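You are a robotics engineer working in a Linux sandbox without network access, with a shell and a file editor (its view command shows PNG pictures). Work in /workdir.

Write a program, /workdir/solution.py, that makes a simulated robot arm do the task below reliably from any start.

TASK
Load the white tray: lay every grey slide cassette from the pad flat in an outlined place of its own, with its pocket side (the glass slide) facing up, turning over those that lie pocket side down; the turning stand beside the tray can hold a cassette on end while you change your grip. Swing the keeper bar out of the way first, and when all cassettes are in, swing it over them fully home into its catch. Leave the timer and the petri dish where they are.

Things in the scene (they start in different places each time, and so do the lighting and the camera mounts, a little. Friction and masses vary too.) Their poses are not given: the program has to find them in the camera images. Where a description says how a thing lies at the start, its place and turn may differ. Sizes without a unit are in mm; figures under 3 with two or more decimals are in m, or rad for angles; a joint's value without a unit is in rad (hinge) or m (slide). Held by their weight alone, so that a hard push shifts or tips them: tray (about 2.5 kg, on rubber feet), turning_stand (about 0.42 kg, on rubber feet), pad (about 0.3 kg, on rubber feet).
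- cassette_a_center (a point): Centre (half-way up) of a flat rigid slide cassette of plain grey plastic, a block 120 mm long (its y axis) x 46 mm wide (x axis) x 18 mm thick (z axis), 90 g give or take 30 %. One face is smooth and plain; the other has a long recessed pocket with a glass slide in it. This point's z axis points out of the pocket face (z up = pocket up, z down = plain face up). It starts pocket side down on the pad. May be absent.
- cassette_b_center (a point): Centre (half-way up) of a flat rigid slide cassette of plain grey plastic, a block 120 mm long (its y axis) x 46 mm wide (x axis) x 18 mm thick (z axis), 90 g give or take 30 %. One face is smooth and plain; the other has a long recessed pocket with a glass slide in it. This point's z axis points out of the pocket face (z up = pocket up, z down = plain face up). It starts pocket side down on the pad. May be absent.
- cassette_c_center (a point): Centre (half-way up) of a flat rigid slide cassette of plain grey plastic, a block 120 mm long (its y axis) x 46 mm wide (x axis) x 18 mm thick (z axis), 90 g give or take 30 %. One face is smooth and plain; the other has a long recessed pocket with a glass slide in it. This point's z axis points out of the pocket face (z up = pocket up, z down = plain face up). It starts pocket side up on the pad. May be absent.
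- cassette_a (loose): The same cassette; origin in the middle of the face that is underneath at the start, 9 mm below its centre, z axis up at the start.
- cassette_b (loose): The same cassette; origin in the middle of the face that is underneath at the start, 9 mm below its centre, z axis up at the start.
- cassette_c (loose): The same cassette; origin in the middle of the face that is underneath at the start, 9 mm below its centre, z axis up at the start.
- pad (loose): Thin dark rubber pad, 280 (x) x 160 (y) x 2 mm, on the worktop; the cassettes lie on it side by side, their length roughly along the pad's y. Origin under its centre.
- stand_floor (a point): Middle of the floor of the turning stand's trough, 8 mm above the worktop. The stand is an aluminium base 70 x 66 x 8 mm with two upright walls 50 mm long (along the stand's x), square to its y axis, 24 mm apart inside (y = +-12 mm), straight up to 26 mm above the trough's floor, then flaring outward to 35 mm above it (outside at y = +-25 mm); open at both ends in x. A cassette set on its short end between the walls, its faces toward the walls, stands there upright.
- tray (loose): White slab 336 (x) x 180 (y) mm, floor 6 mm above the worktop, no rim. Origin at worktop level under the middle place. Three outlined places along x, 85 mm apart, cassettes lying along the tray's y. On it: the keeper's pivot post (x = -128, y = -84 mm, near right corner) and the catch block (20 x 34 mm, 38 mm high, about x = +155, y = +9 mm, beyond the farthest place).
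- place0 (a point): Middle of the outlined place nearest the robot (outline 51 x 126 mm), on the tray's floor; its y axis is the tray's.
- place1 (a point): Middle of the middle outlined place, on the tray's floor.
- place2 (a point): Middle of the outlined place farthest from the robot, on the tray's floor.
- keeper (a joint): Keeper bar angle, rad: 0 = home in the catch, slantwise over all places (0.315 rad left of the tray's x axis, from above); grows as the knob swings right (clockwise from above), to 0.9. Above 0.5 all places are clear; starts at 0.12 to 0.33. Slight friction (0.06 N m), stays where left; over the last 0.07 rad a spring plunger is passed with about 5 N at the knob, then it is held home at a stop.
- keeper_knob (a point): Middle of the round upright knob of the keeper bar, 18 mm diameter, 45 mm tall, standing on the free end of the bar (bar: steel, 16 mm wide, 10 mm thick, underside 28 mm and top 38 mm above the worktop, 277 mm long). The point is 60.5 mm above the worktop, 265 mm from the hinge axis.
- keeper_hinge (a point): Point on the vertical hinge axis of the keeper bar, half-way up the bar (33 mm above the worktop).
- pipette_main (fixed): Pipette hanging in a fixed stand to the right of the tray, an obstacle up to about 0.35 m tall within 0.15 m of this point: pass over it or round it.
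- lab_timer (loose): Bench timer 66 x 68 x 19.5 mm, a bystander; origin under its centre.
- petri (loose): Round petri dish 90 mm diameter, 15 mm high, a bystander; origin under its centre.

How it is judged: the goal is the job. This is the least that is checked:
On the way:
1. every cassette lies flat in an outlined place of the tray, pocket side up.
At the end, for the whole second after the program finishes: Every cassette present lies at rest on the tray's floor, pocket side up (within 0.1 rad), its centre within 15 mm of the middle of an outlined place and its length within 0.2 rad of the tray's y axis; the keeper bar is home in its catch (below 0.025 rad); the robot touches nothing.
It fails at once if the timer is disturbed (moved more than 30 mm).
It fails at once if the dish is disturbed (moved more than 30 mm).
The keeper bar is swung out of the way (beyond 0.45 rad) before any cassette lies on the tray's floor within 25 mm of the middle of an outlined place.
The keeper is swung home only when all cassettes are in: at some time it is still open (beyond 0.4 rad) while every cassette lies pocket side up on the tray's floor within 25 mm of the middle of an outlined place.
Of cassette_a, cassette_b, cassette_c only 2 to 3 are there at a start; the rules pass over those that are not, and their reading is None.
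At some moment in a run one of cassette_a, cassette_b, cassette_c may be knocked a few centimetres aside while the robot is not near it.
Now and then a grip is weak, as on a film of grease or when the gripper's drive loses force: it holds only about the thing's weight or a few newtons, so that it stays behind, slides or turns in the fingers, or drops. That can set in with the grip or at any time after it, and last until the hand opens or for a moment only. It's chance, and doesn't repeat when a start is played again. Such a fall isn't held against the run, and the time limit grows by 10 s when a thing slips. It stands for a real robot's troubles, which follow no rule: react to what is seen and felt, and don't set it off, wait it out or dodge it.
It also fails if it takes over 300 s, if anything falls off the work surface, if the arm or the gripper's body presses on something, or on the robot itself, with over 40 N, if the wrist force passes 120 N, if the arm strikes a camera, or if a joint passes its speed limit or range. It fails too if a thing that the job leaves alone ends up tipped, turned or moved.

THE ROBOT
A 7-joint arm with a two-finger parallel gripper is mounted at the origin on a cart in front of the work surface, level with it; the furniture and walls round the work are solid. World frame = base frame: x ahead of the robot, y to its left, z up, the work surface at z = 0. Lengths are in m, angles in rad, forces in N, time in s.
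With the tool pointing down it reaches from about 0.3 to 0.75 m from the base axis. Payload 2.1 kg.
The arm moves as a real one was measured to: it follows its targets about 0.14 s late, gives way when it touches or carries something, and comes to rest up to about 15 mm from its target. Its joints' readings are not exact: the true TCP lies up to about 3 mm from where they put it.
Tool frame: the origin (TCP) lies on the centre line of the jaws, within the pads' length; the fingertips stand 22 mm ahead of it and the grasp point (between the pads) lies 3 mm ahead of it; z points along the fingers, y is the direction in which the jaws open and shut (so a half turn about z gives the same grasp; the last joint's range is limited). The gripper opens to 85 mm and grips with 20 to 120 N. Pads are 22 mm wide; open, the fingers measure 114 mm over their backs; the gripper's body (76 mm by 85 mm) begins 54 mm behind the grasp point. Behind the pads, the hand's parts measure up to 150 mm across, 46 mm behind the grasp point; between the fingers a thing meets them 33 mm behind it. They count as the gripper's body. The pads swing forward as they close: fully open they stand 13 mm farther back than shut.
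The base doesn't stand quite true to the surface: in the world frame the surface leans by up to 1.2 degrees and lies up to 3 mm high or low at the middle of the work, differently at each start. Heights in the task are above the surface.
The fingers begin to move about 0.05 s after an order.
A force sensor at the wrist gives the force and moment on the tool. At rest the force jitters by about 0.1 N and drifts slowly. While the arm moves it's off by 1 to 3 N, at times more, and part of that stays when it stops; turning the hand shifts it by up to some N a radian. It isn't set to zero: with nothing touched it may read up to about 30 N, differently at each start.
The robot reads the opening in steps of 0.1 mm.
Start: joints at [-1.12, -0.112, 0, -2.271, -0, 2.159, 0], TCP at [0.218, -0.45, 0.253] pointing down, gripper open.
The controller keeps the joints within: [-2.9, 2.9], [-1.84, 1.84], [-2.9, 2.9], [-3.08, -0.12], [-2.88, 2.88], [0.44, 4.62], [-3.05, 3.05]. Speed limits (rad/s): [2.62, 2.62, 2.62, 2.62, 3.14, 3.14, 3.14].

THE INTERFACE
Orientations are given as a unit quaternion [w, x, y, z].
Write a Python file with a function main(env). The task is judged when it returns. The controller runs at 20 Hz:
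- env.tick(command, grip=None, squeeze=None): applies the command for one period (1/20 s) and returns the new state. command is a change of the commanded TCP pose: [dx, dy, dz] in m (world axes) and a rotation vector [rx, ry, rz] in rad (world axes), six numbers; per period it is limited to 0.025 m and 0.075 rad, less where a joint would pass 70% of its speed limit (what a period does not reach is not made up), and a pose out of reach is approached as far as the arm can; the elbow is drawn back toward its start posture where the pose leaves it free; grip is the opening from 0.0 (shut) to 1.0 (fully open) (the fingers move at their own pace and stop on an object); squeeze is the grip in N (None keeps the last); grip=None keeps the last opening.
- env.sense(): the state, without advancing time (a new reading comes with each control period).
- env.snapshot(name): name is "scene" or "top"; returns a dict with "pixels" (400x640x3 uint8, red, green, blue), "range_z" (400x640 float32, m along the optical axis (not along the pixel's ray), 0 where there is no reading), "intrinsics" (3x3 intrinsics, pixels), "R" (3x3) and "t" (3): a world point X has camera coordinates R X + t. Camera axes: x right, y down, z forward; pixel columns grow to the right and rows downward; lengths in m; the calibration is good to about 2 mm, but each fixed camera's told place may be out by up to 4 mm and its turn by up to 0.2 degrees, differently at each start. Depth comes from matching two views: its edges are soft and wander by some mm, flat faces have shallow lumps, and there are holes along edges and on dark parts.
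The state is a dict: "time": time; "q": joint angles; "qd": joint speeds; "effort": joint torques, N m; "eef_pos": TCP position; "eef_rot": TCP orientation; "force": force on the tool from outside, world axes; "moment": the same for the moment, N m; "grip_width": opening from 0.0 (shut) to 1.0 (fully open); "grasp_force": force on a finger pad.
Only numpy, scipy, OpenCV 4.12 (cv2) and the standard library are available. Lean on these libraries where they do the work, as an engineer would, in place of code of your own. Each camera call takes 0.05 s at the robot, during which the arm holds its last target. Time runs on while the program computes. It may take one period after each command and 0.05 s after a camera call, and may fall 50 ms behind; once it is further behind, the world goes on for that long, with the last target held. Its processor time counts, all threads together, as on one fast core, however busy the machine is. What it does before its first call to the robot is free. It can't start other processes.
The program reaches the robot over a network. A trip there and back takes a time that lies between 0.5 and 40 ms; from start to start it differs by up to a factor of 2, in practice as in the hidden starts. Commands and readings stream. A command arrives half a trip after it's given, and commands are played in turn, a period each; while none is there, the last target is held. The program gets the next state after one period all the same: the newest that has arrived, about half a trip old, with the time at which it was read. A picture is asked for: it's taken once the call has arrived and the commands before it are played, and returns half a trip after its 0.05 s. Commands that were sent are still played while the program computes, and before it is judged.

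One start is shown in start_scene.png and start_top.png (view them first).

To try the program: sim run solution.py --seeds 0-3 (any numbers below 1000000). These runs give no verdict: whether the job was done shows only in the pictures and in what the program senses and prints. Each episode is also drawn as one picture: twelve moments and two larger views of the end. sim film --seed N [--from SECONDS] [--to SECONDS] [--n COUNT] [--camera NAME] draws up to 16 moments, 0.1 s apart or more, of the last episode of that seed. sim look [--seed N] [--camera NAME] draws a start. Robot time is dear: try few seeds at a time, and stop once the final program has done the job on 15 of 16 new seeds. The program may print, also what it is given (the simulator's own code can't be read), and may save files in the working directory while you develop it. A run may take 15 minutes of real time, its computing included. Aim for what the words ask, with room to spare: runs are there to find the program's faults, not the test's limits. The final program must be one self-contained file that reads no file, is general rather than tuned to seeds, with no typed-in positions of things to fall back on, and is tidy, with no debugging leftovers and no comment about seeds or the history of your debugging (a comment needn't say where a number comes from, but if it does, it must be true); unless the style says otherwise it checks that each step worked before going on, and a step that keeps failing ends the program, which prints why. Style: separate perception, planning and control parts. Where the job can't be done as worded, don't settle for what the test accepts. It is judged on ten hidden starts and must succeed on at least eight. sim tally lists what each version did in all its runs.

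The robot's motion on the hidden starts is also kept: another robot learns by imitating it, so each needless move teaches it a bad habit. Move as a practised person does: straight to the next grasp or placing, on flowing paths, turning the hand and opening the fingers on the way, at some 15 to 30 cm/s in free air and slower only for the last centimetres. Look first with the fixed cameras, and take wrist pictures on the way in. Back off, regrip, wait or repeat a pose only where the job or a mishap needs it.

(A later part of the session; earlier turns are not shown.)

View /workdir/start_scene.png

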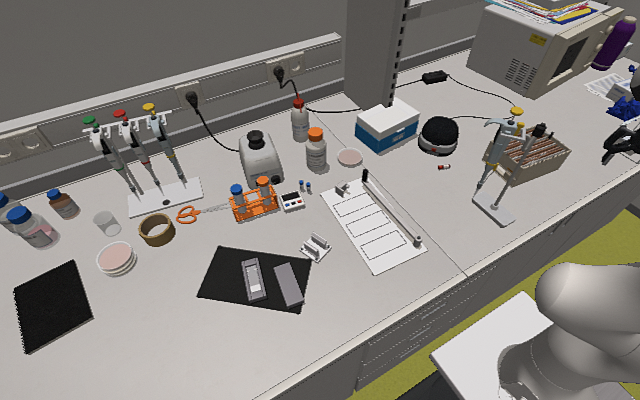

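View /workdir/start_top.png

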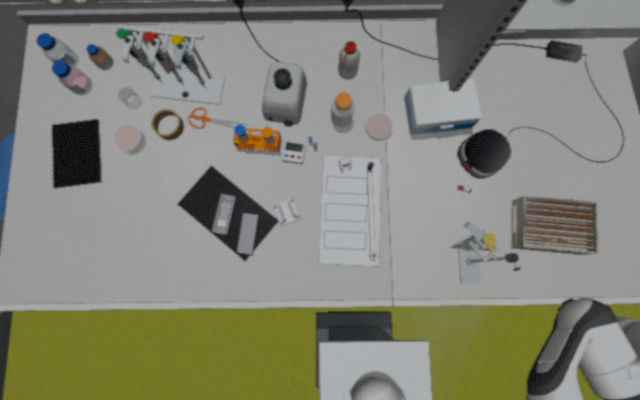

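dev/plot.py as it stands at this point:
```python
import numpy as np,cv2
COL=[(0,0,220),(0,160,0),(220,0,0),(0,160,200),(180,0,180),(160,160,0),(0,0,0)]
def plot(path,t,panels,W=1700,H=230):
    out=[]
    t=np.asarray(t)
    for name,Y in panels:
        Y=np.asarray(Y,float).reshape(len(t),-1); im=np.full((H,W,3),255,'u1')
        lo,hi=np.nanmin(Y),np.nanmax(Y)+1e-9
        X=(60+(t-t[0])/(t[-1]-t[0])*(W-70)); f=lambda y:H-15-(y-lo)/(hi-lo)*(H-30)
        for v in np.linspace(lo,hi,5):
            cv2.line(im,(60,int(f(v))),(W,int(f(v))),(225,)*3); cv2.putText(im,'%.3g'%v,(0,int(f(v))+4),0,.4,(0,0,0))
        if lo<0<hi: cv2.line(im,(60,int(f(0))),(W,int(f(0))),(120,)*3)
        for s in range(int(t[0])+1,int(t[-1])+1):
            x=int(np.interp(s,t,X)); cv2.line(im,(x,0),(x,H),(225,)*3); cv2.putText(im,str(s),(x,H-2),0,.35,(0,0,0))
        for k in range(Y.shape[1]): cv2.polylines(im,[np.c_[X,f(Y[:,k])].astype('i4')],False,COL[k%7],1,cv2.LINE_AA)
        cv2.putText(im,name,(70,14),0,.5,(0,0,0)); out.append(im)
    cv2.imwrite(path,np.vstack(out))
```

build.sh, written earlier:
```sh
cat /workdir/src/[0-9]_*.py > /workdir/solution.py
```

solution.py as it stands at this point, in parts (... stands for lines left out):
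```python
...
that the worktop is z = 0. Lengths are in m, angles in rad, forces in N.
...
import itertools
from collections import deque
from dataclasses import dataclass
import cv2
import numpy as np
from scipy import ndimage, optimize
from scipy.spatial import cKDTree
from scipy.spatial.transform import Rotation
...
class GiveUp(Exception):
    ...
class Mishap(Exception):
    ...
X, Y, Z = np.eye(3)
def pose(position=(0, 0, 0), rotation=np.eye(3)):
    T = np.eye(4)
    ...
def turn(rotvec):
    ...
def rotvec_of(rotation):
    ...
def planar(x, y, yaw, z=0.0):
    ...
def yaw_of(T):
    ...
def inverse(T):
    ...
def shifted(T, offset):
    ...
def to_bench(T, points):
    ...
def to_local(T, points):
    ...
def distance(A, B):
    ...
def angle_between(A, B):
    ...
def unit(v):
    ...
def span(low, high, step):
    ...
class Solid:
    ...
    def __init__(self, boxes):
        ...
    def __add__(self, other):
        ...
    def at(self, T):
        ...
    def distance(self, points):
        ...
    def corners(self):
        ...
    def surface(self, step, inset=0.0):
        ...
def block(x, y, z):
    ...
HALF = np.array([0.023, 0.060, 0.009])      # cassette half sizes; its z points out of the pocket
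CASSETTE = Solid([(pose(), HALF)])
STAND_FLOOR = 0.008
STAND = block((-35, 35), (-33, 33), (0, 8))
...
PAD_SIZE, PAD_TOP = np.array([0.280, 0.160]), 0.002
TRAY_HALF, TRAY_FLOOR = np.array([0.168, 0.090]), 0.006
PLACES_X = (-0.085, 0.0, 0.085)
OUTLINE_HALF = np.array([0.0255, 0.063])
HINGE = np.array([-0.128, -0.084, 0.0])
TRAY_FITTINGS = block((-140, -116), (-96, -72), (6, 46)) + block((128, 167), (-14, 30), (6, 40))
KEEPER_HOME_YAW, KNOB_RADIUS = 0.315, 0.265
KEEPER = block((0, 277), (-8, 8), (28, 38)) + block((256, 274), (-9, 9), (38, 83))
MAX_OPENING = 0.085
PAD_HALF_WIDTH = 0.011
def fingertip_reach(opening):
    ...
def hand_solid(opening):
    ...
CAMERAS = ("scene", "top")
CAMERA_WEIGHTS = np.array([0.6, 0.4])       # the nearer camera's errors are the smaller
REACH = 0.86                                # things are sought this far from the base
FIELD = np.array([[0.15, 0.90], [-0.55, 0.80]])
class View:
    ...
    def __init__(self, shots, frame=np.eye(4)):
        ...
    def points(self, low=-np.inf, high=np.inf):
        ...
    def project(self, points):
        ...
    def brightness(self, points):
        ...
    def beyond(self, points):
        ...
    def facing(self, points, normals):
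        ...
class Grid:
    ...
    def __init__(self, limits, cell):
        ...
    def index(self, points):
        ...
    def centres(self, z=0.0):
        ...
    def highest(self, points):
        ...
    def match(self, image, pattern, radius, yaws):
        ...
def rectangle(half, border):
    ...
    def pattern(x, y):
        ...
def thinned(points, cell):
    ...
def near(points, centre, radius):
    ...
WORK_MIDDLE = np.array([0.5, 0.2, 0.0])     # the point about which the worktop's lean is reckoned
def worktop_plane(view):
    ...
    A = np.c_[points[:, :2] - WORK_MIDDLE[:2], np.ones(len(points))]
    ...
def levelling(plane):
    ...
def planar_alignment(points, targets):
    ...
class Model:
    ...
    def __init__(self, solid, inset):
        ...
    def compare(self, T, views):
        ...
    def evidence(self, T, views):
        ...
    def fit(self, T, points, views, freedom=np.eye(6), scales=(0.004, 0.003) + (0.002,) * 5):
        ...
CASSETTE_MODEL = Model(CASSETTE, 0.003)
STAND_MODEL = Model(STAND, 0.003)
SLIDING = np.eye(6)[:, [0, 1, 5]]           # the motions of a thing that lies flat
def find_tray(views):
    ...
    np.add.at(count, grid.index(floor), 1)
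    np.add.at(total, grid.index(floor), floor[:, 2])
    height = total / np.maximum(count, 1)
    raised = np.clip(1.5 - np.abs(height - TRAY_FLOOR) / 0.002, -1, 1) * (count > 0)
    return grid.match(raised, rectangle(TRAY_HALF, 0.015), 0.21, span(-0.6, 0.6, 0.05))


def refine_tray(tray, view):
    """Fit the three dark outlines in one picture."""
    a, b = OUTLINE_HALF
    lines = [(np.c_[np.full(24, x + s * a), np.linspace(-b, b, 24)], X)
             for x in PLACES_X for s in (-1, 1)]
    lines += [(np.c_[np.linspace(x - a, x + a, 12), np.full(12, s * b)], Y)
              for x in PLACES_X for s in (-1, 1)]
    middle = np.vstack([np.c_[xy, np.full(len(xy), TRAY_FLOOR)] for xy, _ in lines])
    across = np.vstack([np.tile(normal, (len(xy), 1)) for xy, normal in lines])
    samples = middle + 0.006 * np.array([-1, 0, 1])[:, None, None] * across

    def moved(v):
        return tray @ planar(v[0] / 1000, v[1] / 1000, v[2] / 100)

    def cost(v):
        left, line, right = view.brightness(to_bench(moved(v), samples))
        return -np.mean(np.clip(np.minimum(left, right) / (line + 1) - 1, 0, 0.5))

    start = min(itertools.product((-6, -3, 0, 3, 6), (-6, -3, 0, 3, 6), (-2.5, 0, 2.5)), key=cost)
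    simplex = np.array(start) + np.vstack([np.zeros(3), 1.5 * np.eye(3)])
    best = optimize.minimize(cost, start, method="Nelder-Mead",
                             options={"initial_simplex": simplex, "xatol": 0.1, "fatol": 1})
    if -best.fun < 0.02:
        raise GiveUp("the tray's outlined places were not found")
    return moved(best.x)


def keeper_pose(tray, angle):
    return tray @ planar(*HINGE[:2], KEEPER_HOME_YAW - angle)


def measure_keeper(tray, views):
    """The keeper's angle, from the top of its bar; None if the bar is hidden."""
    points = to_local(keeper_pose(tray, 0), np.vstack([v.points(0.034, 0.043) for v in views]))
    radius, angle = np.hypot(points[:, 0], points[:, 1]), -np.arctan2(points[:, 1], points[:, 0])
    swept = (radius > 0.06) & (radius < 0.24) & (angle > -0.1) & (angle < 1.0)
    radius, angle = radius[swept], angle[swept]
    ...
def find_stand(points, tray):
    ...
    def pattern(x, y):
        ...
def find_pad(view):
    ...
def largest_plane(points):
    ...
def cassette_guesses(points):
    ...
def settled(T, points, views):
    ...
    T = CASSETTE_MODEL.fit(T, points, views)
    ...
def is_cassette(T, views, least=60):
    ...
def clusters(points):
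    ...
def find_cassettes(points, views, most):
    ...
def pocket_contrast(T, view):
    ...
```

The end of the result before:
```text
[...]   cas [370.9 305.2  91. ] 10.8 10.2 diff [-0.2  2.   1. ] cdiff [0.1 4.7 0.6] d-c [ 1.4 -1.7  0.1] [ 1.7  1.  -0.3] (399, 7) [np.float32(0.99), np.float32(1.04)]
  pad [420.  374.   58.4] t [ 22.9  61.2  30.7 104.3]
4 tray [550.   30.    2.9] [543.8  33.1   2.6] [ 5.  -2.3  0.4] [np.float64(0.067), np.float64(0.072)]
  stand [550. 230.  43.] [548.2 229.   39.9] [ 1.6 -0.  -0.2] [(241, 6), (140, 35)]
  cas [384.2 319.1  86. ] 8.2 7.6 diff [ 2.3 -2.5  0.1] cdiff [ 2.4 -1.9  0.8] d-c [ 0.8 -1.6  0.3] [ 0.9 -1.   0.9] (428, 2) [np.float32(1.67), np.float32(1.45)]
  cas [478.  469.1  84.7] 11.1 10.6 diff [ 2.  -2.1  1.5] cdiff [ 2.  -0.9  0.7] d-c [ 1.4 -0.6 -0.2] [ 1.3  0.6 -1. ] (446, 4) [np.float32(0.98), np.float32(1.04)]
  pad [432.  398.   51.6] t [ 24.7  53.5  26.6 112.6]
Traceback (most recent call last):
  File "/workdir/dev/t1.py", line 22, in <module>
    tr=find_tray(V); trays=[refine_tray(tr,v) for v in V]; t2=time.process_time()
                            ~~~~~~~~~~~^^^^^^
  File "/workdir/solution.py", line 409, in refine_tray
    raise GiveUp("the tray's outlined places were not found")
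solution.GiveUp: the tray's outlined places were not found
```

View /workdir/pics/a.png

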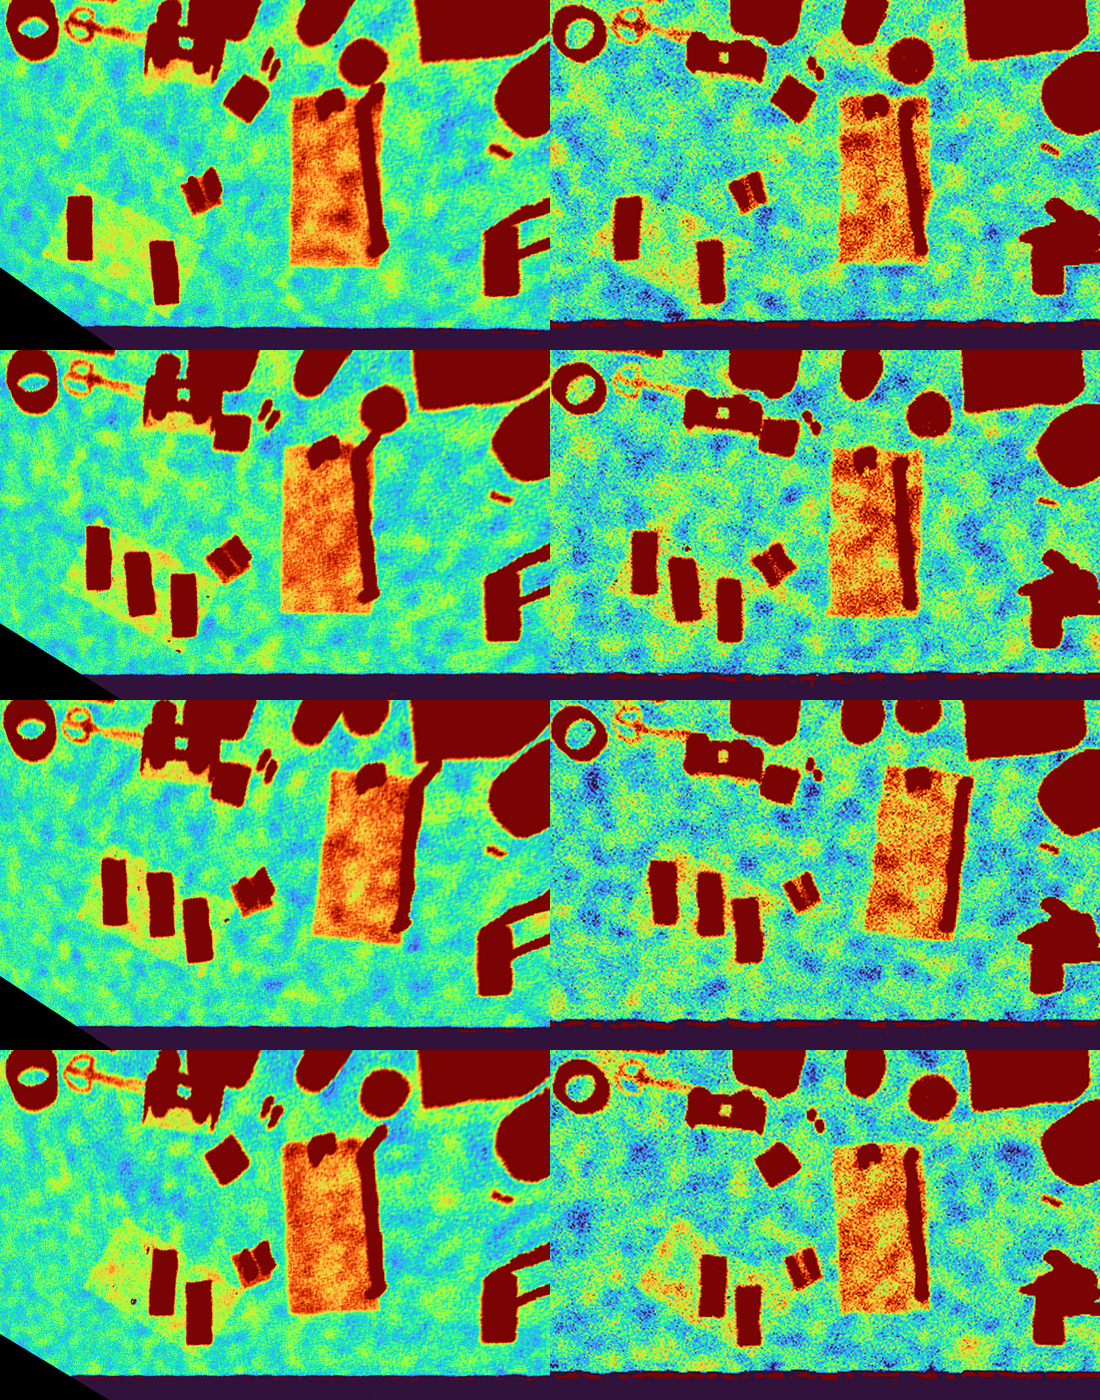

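```bash
cd /workdir; python3 - <<'E'
p='src/2_perception.py'; s=open(p).read()
a=s.index('def refine_tray'); b=s.index('def keeper_pose')
s=s[:a]+'''def refine_tray(tray, view):
    """Fit the three dark outlines in one picture."""
    a, b = OUTLINE_HALF
    grid = Grid(np.array([[-0.15, 0.15], [-0.105, 0.105]]), 0.002)
    picture = view.brightness(to_bench(tray, grid.centres(TRAY_FLOOR)))
    lines = cv2.morphologyEx(np.log(picture + 5), cv2.MORPH_BLACKHAT, np.ones((5, 5)))
    lines = cv2.GaussianBlur(np.minimum(lines, 0.3), (0, 0), 0.8)

    def pattern(x, y):
        off = np.abs(np.maximum(np.abs(x - PLACES_X[2] * (x > PLACES_X[2] / 2)) - a, y - b))
        return np.interp(off, [0, 0.004, 0.007, 0.009], [1, -0.2, -0.3, 0])

    rough = grid.match(lines, pattern, 0.135, span(-0.12, 0.12, 0.02))
    outline = [(x + s * a, y, 0) for x in PLACES_X for s in (-1, 1) for y in span(-b, b, 0.004)]
    outline += [(x + d, s * b, 0) for x in PLACES_X for s in (-1, 1) for d in span(-a, a, 0.004)]
    outline = np.array(outline)

    def moved(v):
        return rough @ planar(v[0] / 1000, v[1] / 1000, v[2] / 100)

    def cost(v):
        cells = (to_bench(moved(v), outline)[:, :2] - grid.origin) / grid.cell
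        return -ndimage.map_coordinates(lines, cells.T, order=1).mean()

    best = optimize.minimize(cost, np.zeros(3), method="Nelder-Mead", options={
        "initial_simplex": np.vstack([np.zeros(3), np.eye(3)]), "xatol": 0.1, "fatol": 1})
    if -best.fun < 1.5 * lines.mean():
        raise GiveUp("the tray's outlined places were not found")
    return tray @ moved(best.x)


'''+s[b:]
open(p,'w').write(s)
E
sh dev/build.sh; export OMP_NUM_THREADS=1 OPENBLAS_NUM_THREADS=1; sed 's/    if -best.fun < 1.5/    print("   ratio",-best.fun\/lines.mean())\n&/' -i solution.py; python3 dev/t1.py | cut -c1-150
```

View /workdir/pics/a.png

```text
   ratio 5.981741658650469
   ratio 4.481306601821276
0 tray [540.   30.   -2.9] [525.5  45.1  -0.6] [-5.7 -1.7 -0.5] [np.float64(0.164), np.float64(0.168)]
  stand [514.  302.   25.8] [508.3 301.5  22.1] [-7.5  0.6 -3.1] [(293, 27), (134, 42)]
  cas [435.4 540.6  91. ] 10.8 10.5 diff [-4.1 -0.4  3.9] cdiff [-5.9  0.1  0.8] d-c [0.4 0.2 1.7] [-1.4  0.7 -1.5] (437, 10) [np.float32(0.99), np.fl
  cas [349.7 374.2  95.4] 8.4 8.0 diff [-6.1 -1.4  1.2] cdiff [-6.5 -0.7  0.1] d-c [ 0.4 -1.4  0.8] [-0.1 -0.7 -0.3] (420, 8) [np.float32(1.85), np.fl
  pad [396.  458.   65.3] t [ 49.9 130.7  37.5 119.9]
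   ratio 4.479577880933109
   ratio 4.089997325506581
1 tray [535.   50.   -2.9] [530.8  62.   -1.3] [ 4.8 -2.8 -0.4] [np.float64(0.194), np.float64(0.199)]
  stand [470.  250.   34.4] [471.5 250.   37.3] [ 1.  -1.5  0. ] [(229, 15), (136, 34)]
  cas [427.6 423.6  95.7] 11.3 12.1 diff [ 4.9 -4.9 -0.6] cdiff [ 4.5 -4.1 -0.1] d-c [ 1.6 -1.8  0.6] [ 1.2 -1.   1. ] (446, 6) [np.float32(0.98), np.
  cas [384.6 336.   91.2] 8.1 7.9 diff [ 4.9 -4.  -0.7] cdiff [ 4.  -4.5  0.8] d-c [-0.3 -1.9  0.1] [-1.2 -2.4  1.6] (418, 6) [np.float32(1.72), np.fl
  cas [478.  504.   90.5] 11.0 11.8 diff [ 4.1 -5.4 -0.1] cdiff [ 4.3 -4.2  0.6] d-c [ 1.2 -0.7  1.1] [1.4 0.5 1.8] (430, 14) [np.float32(0.97), np.fl
  pad [426.  422.   58.4] t [ 43.  123.5  36.5 191.7]
   ratio 5.0267926458458
   ratio 4.4240847484006895
2 tray [590.  -35.   -8.6] [580.6 -17.5  -6.6] [-4.5  4.4  0.2] [np.float64(0.282), np.float64(0.3)]
  stand [514.  198.   25.8] [508.2 200.   24.1] [-5.1  4.8 -3.7] [(239, 2), (136, 44)]
  cas [435.4 308.4  95.7] 11.6 10.7 diff [-4.  4. -0.] cdiff [-5.8  4.4 -0.1] d-c [ 1.8 -1.6  0.3] [ 0.  -1.3  0.3] (416, 27) [np.float32(0.98), np.fl
  cas [507.1 471.9  91.4] 8.4 7.8 diff [-5.4  3.  -2.1] cdiff [-5.6  4.5  0.7] d-c [ 0.4 -1.4 -0. ] [0.2 0.1 2.7] (439, 3) [np.float32(1.88), np.float
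  cas [484.9 381.   93.7] 11.1 10.4 diff [-4.   3.4  2.7] cdiff [-5.9  4.5 -0.1] d-c [ 1.3 -0.9  0.3] [-0.5  0.2 -2.6] (417, 24) [np.float32(0.98), np
  pad [474.  386.   65.3] t [ 47.2 111.8  32.6 174.9]
   ratio 4.988615518799962
   ratio 4.209261798486498
3 tray [545.   40.    2.9] [532.7  55.4   2.9] [0.6 6.1 0.1] [np.float64(0.254), np.float64(0.259)]
  stand [462.  194.   25.8] [464.6 198.8  23.4] [1.3 5.1 1.8] [(243, 8), (134, 42)]
  cas [429.2 376.5  85.6] 8.3 8.0 diff [ 0.8  3.3 -2.3] cdiff [0.  4.9 0.3] d-c [ 0.7 -1.3 -1.2] [-0.   0.3  1.5] (453, 0) [np.float32(1.7), np.float3
  cas [370.9 305.2  91. ] 10.8 10.2 diff [-0.2  2.   1. ] cdiff [0.1 4.7 0.6] d-c [ 1.4 -1.7  0.1] [ 1.7  1.  -0.3] (399, 7) [np.float32(0.99), np.flo
  pad [420.  374.   58.4] t [ 24.8 118.5  36.7 113.9]
   ratio 4.8397985595725235
   ratio 4.044715781173795
4 tray [550.   30.    2.9] [543.3  44.4   2.3] [ 5.  -2.   0.1] [np.float64(0.135), np.float64(0.139)]
  stand [550. 230.  43.] [548.2 229.   39.9] [ 1.6 -0.  -0.2] [(241, 6), (140, 35)]
  cas [384.2 319.1  86. ] 8.2 7.6 diff [ 2.3 -2.5  0.1] cdiff [ 2.4 -1.9  0.8] d-c [ 0.8 -1.6  0.3] [ 0.9 -1.   0.9] (428, 2) [np.float32(1.67), np.fl
  cas [478.  469.1  84.7] 11.1 10.6 diff [ 2.  -2.1  1.5] cdiff [ 2.  -0.9  0.7] d-c [ 1.4 -0.6 -0.2] [ 1.3  0.6 -1. ] (446, 4) [np.float32(0.98), np.
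  pad [432.  398.   51.6] t [ 45.1 114.   30.1 109.5]
   ratio 4.260354867416307
   ratio 3.871937774073292
5 tray [575.  -45.   -2.9] [566.1 -30.5  -1.8] [3.2 1.8 0.4] [np.float64(0.153), np.float64(0.172)]
  stand [450.  130.   17.2] [449.2 130.2  19.5] [ 1.6  0.7 -0.3] [(237, 5), (147, 41)]
  cas [414.8 250.9  68.8] 11.4 10.2 diff [ 4.7 -0.8  2.3] cdiff [1.9 0.8 0.6] d-c [ 0.7 -2.   0.5] [-2.  -0.4 -1.2] (442, 5) [np.float32(0.99), np.flo
  cas [488.9 303.   64.8] 7.8 7.9 diff [ 0.6 -1.  -1.3] cdiff [1.7 1.  0.4] d-c [-0.3 -1.5 -1.5] [0.8 0.5 0.2] (455, 0) [np.float32(1.62), np.float32(
  pad [486.  308.   37.8] t [ 24.2 110.3  31.1 123.7]
   ratio 4.526769619496893
   ratio 3.615772901831036
6 tray [535.  40.   0.] [527.3  54.1   1.2] [ 3.8  0.3 -0. ] [np.float64(0.136), np.float64(0.148)]
  stand [562. 238.  43.] [563.9 239.6  41.8] [ 1.3  1.3 -1.2] [(241, 4), (139, 27)]
  cas [525.1 461.   80.3] 8.6 7.3 diff [2.6 1.6 1. ] cdiff [3.1 2.1 0.6] d-c [ 1.5 -1.1 -0.1] [ 2.  -0.6 -0.5] (454, 2) [np.float32(1.56), np.float32(
  cas [462.5 389.7  86.6] 11.0 10.0 diff [ 1.5 -0.3 -1.5] cdiff [ 3.1  1.7 -0.1] d-c [-0.  -1.7 -0.1] [1.6 0.3 1.3] (447, 1) [np.float32(0.99), np.flo
  pad [462.  392.   51.6] t [ 32.1 114.7  35.7 135.7]
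   ratio 4.358517273632139
   ratio 4.0791075797593646
7 tray [565.  -80.   -2.9] [553.9 -66.6  -3.9] [-3.5 -0.  -0.3] [np.float64(0.219), np.float64(0.218)]
  stand [422.  210.   34.4] [420.8 212.1  38.6] [-3.7  2.9  2.3] [(239, 2), (155, 23)]
  cas [385.6 403.6  91.2] 10.6 11.2 diff [-1.2 -0.4  0.6] cdiff [-3.6  2.7  0. ] d-c [ 1.4 -1.2  0.4] [-1.1  1.9 -0.2] (446, 5) [np.float32(0.99), np.
  cas [354.2 315.8  93.4] 11.3 9.6 diff [-1.8  1.  -0.3] cdiff [-4.2  1.6  0.2] d-c [ 0.6 -1.4  0.2] [-1.9 -0.8  0.7] (413, 9) [np.float32(0.99), np.f
  pad [390.  404.   65.3] t [ 38.5 115.1  37.5 126.8]
```

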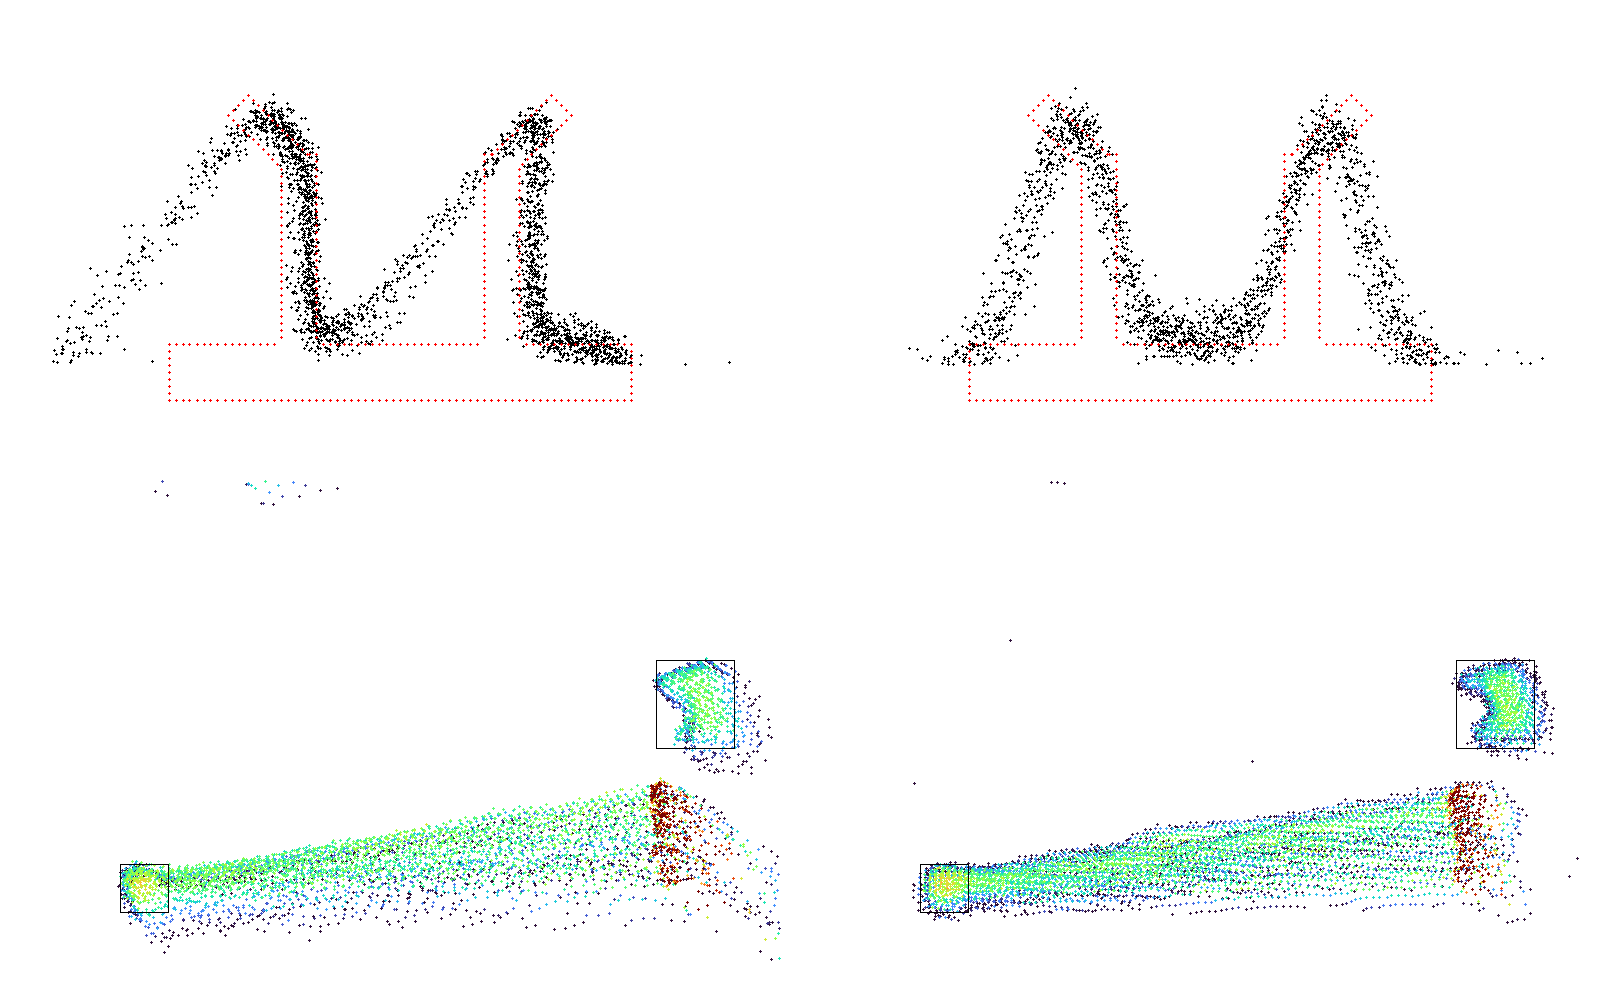

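```bash
cd /workdir; cat > dev/dyn2.py <<'E'
import numpy as np,pickle
from scipy.spatial.transform import Rotation as Ro
from plot import plot
np.set_printoptions(precision=4,suppress=True,linewidth=200)
log,snaps=pickle.load(open('data/dyn.pkl','rb'))
A=[0,0,0,.0825,-.0825,0,.088];D=[.333,0,.316,0,.384,0,.2584];AL=np.array([0,-1,1,1,-1,1,1])*np.pi/2
def fk(q):
    T=np.eye(4);F=[]
    for a,d,al,t in zip(A,D,AL,q):
        c,s,ca,sa=np.cos(t),np.sin(t),np.cos(al),np.sin(al)
        T=T@np.array([[c,-s,0,a],[s*ca,c*ca,-sa,-sa*d],[s*sa,c*sa,ca,ca*d],[0,0,0,1]]);F.append(T)
    F=np.array(F); return T,np.vstack([np.cross(F[:,:3,2],T[:3,3]-F[:,:3,3]).T,F[:,:3,2].T])
S=lambda k:np.array([l[2][k] for l in log])
t=S('time');c=np.array([l[0] for l in log]);Rc=Ro.from_quat([l[1] for l in log]).as_matrix();q=S('q');qd=S('qd')
def sim(k):
    x=q[0].copy();q0=q[0].copy();o=[]
    for p,R in zip(c,Rc):
        for it in range(3):
            T,J=fk(x);Ji=np.linalg.pinv(J);x=x+Ji@np.r_[p-T[:3,3],Ro.from_matrix(R@T[:3,:3].T).as_rotvec()]
            if it==0:x+=k*(np.eye(7)-Ji@J)@(q0-x)
        o.append(x)
    return np.array(o)
for k in(0,.01,.02,.05,.1,.2,.5): print(k,np.abs(sim(k)[:-3]-q[3:]).mean(0))
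ks=(.01,.02,.05,.1,.2,.5);k=min(ks,key=lambda k:np.abs(sim(k)[:-3]-q[3:]).mean());Q=sim(k)
e=Q-q; res=[]
for j in range(7):
    m=abs(qd[:,j])>.02; Aa=np.c_[qd[:,j],np.sign(qd[:,j]),np.gradient(qd[:,j])*20,np.ones(len(q))]
    x=np.linalg.lstsq(Aa[m],e[m,j],rcond=None)[0]; print(j,x,np.std((Aa@x-e[:,j])[m]))
plot('pics/b.png',t[3:],[('e%d'%j,np.c_[Q[:-3,j]-q[3:,j],qd[3:,j]*.02]) for j in range(7)])
E
python3 dev/dyn2.py
```

View /workdir/pics/b.png

```text
0 [0.3896 0.0406 0.4288 0.0262 0.2054 0.0915 0.1331]
0.01 [0.3646 0.0326 0.3994 0.0258 0.1859 0.0883 0.1206]
0.02 [0.3675 0.031  0.4021 0.026  0.1842 0.0906 0.1191]
0.05 [0.3683 0.0286 0.4029 0.0261 0.18   0.0923 0.1158]
0.1 [0.3684 0.0273 0.403  0.0261 0.1781 0.0926 0.1144]
0.2 [0.3684 0.0266 0.4031 0.0261 0.1772 0.0927 0.1138]
0.5 [0.3684 0.0262 0.4032 0.0261 0.1769 0.0927 0.1136]
0 [ 0.1665  0.078   0.0929 -0.3373] 0.13722994347045972
1 [0.1732 0.0286 0.0099 0.0111] 0.022335292050555393
2 [ 0.016  -0.0246  0.1198  0.3013] 0.16407357463960434
3 [ 0.1841  0.0276  0.019  -0.0006] 0.014266967915666425
4 [ 0.1393 -0.0099 -0.0077 -0.1341] 0.1096429009025819
5 [ 0.1315  0.0047  0.001  -0.0353] 0.07676311908521773
6 [ 0.1546 -0.0025  0.0029  0.0965] 0.07280353839730178
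```

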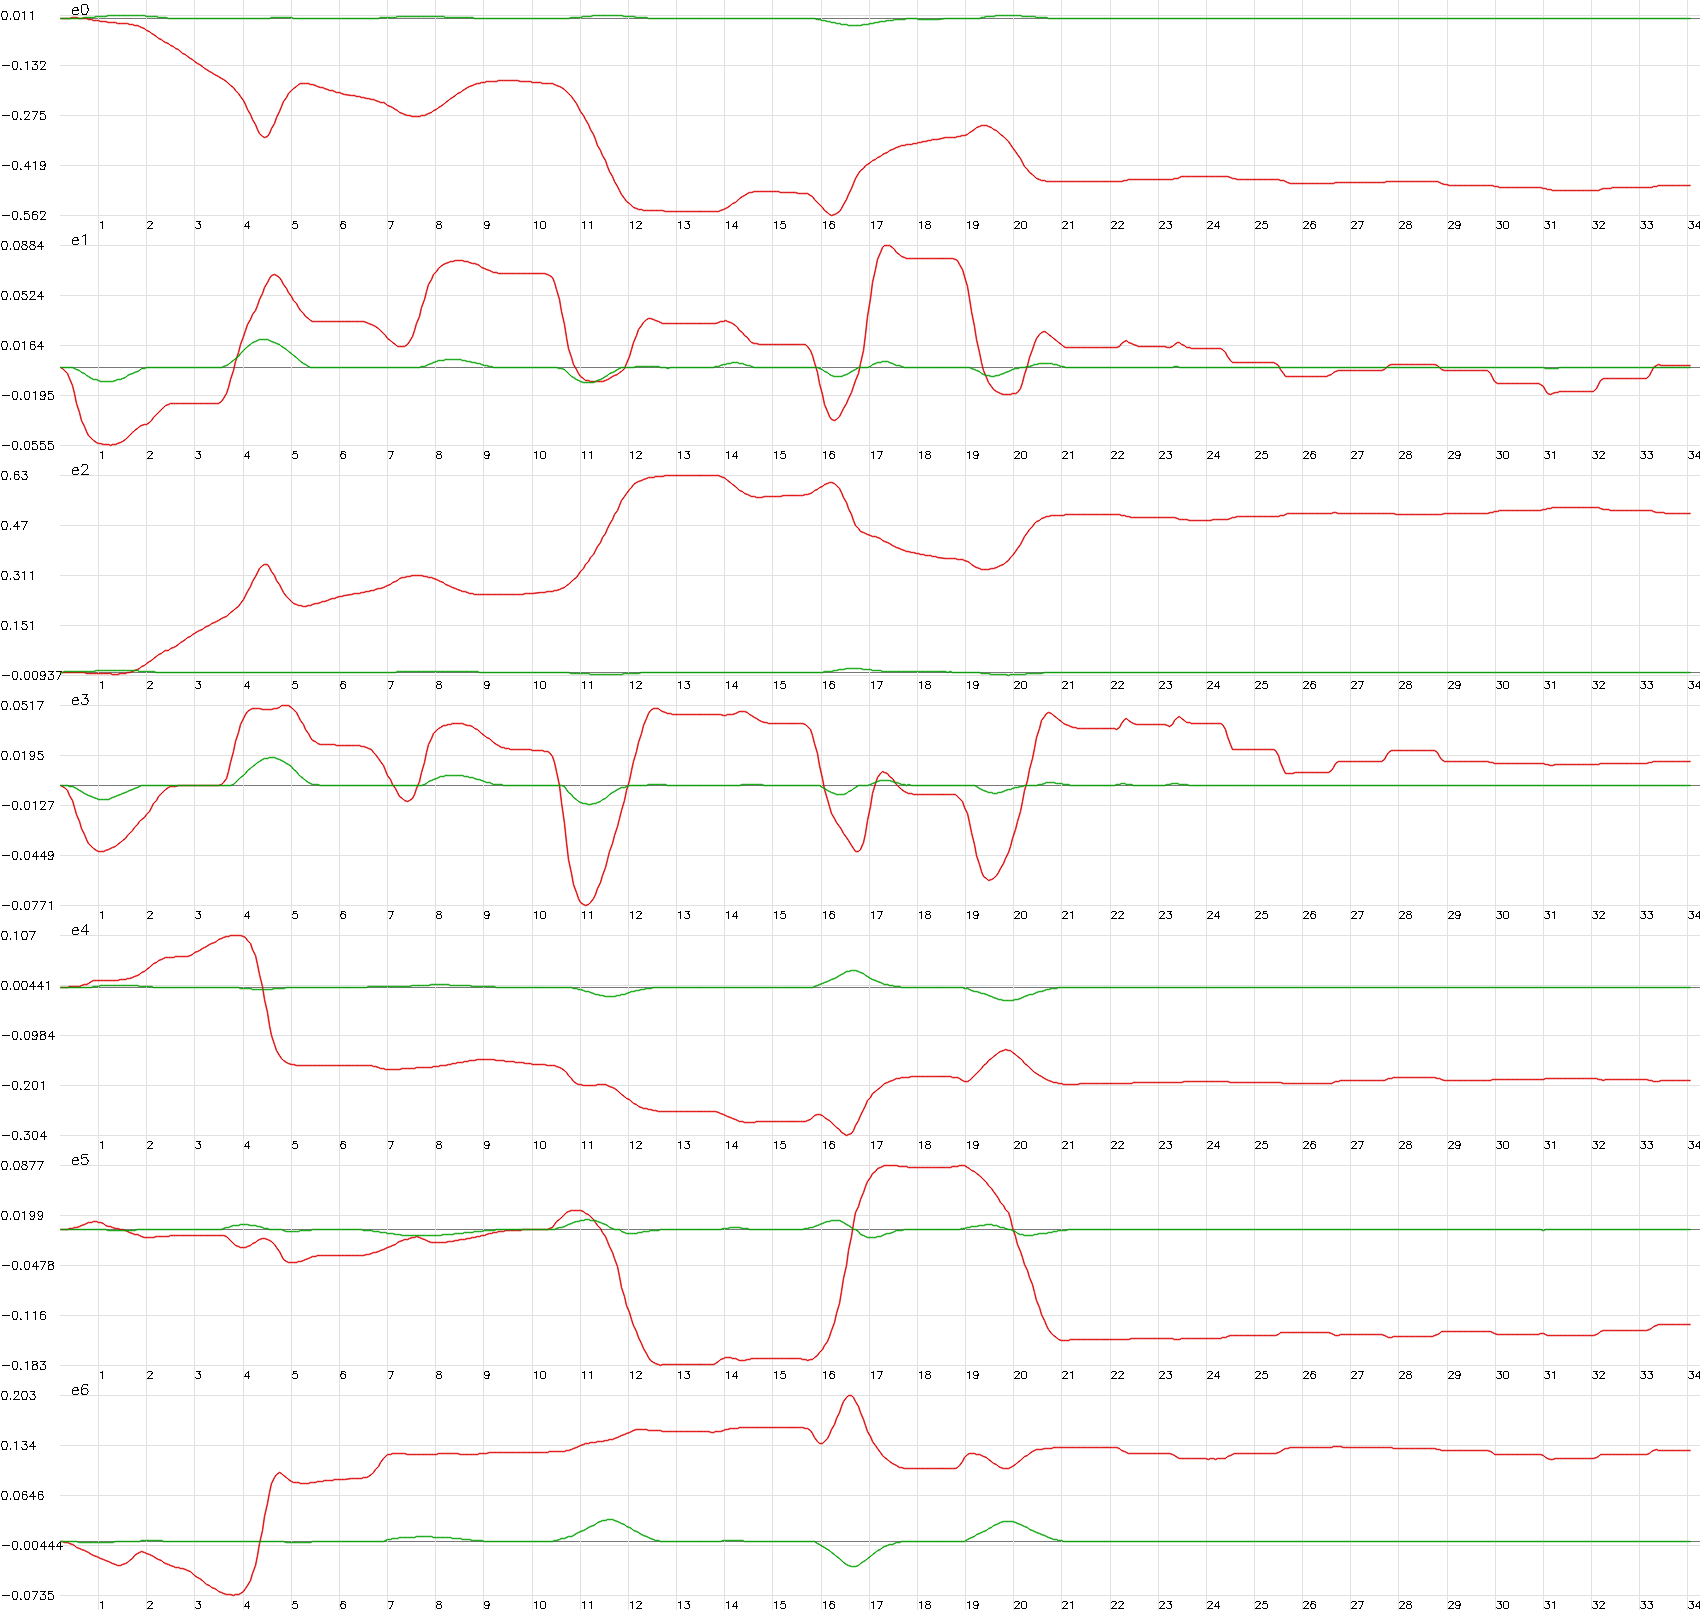

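```bash
cd /workdir; python3 - <<'E'
s=open('dev/dyn2.py').read()
s=s[:s.index('def sim')]+'''
def sim(k,w):
    x=q[0].copy();q0=q[0].copy();o=[]
    for p,R in zip(c,Rc):
        for it in range(3):
            T,J=fk(x);Ji=np.linalg.pinv(J);x=x+Ji@np.r_[p-T[:3,3],Ro.from_matrix(R@T[:3,:3].T).as_rotvec()]
            if it==0:x+=k*(np.eye(7)-Ji@J)@((q0-x)*w)
        o.append(x)
    return np.array(o)
for w in([0,0,1,0,0,0,0],[0,1,1,1,1,1,0],[0,1,1,1,0,0,0]):
  for k in(.01,.03,.1,.3): print(w,k,np.abs(sim(k,np.array(w))[:-3]-q[3:]).mean(0))
from scipy.optimize import least_squares
Js=np.array([fk(x)[1] for x in q]);p=S('eef_pos');Rm=Ro.from_quat(np.roll(S('eef_rot'),-1,1))
E=np.c_[c-p,(Ro.from_matrix(Rc)*Rm.inv()).as_rotvec()]
qd=np.gradient(q,axis=0)*20; qdd=np.gradient(qd,axis=0)*20
sg=np.zeros_like(q)
for i in range(1,len(q)): sg[i]=np.clip(sg[i-1]+(q[i]-q[i-1])/.002,-1,1)
W=np.array([1,1,1,.15,.15,.15])*1e3; m=t<21
def A(x): return np.einsum('nij,nj->ni',Js,x[:7]*qd+x[7:14]*sg)
def B(x):
    Kq=np.diag([40,30,50,25,35,25,10.])*x[14];K=Kq+np.einsum('nji,j,njk->nik',Js,np.array([x[15]]*3+[x[16]]*3),Js)
    dq=np.linalg.solve(K,(x[:7]*qd+x[7:14]*sg+x[18:25]*qdd)[...,None])[...,0]+x[17]*qd
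    return np.einsum('nij,nj->ni',Js,dq)
r=least_squares(lambda x:((A(x)-E)*W)[m].ravel(),np.zeros(14));print(r.x,np.std(r.fun.reshape(-1,6),0))
r2=least_squares(lambda x:np.r_[((B(x)-E)*W)[m].ravel(),100*(x[14]-1)],np.r_[np.ones(14),1,750,15,.1,np.zeros(7)]);print(r2.x,np.std(r2.fun[:-1].reshape(-1,6),0))
print(np.std(((np.einsum('nij,nj->ni',Js,qd*.15)-E)*W)[m],0))
'''
open('dev/dyn3.py','w').write(s)
E
python3 dev/dyn3.py
```

```text
[0, 0, 1, 0, 0, 0, 0] 0.01 [0.1553 0.0251 0.173  0.0193 0.0883 0.0388 0.0618]
[0, 0, 1, 0, 0, 0, 0] 0.03 [0.1055 0.0204 0.1147 0.0193 0.0556 0.0351 0.0388]
[0, 0, 1, 0, 0, 0, 0] 0.1 [0.1567 0.0174 0.1723 0.0211 0.0831 0.0475 0.0558]
[0, 0, 1, 0, 0, 0, 0] 0.3 [0.1869 0.0169 0.2051 0.0222 0.0996 0.0536 0.0665]
[0, 1, 1, 1, 1, 1, 0] 0.01 [0.0606 0.0202 0.0671 0.0193 0.0432 0.0177 0.0338]
[0, 1, 1, 1, 1, 1, 0] 0.03 [0.0116 0.0174 0.0092 0.0191 0.0129 0.0141 0.0152]
[0, 1, 1, 1, 1, 1, 0] 0.1 [0.0387 0.017  0.0391 0.0191 0.0255 0.0142 0.022 ]
[0, 1, 1, 1, 1, 1, 0] 0.3 [0.0505 0.0171 0.0511 0.019  0.0313 0.0146 0.0258]
[0, 1, 1, 1, 0, 0, 0] 0.01 [0.1251 0.0237 0.1396 0.0188 0.0731 0.0334 0.0521]
[0, 1, 1, 1, 0, 0, 0] 0.03 [0.1046 0.0198 0.1139 0.0194 0.0552 0.0357 0.0372]
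[0, 1, 1, 1, 0, 0, 0] 0.1 [0.1572 0.0173 0.1729 0.0212 0.0842 0.0474 0.0566]
[0, 1, 1, 1, 0, 0, 0] 0.3 [0.1803 0.017  0.1976 0.022  0.0965 0.0519 0.0649]
[ 0.116   0.2088  0.1131  0.2044  0.137   0.1219  0.1436  0.0042 -0.0014  0.002   0.0017  0.0147  0.0018  0.0138] [3.8162 2.8981 3.2626 1.8939 1.8059 1.1738]
[ -1.8745   3.8692  -0.2773   3.053    0.1349  -0.4718   0.2222   0.6525  -0.0389   0.4949   0.4961   0.8319   0.2646   0.2386   1.     191.2739  10.2494   0.1247   0.6834   1.0331   0.3185   0.6096
  -0.0556   0.263    0.0784] [3.1049 2.2209 2.3491 1.5505 1.3095 0.9304]
[6.253  4.1163 3.942  2.056  2.1442 1.5414]
```

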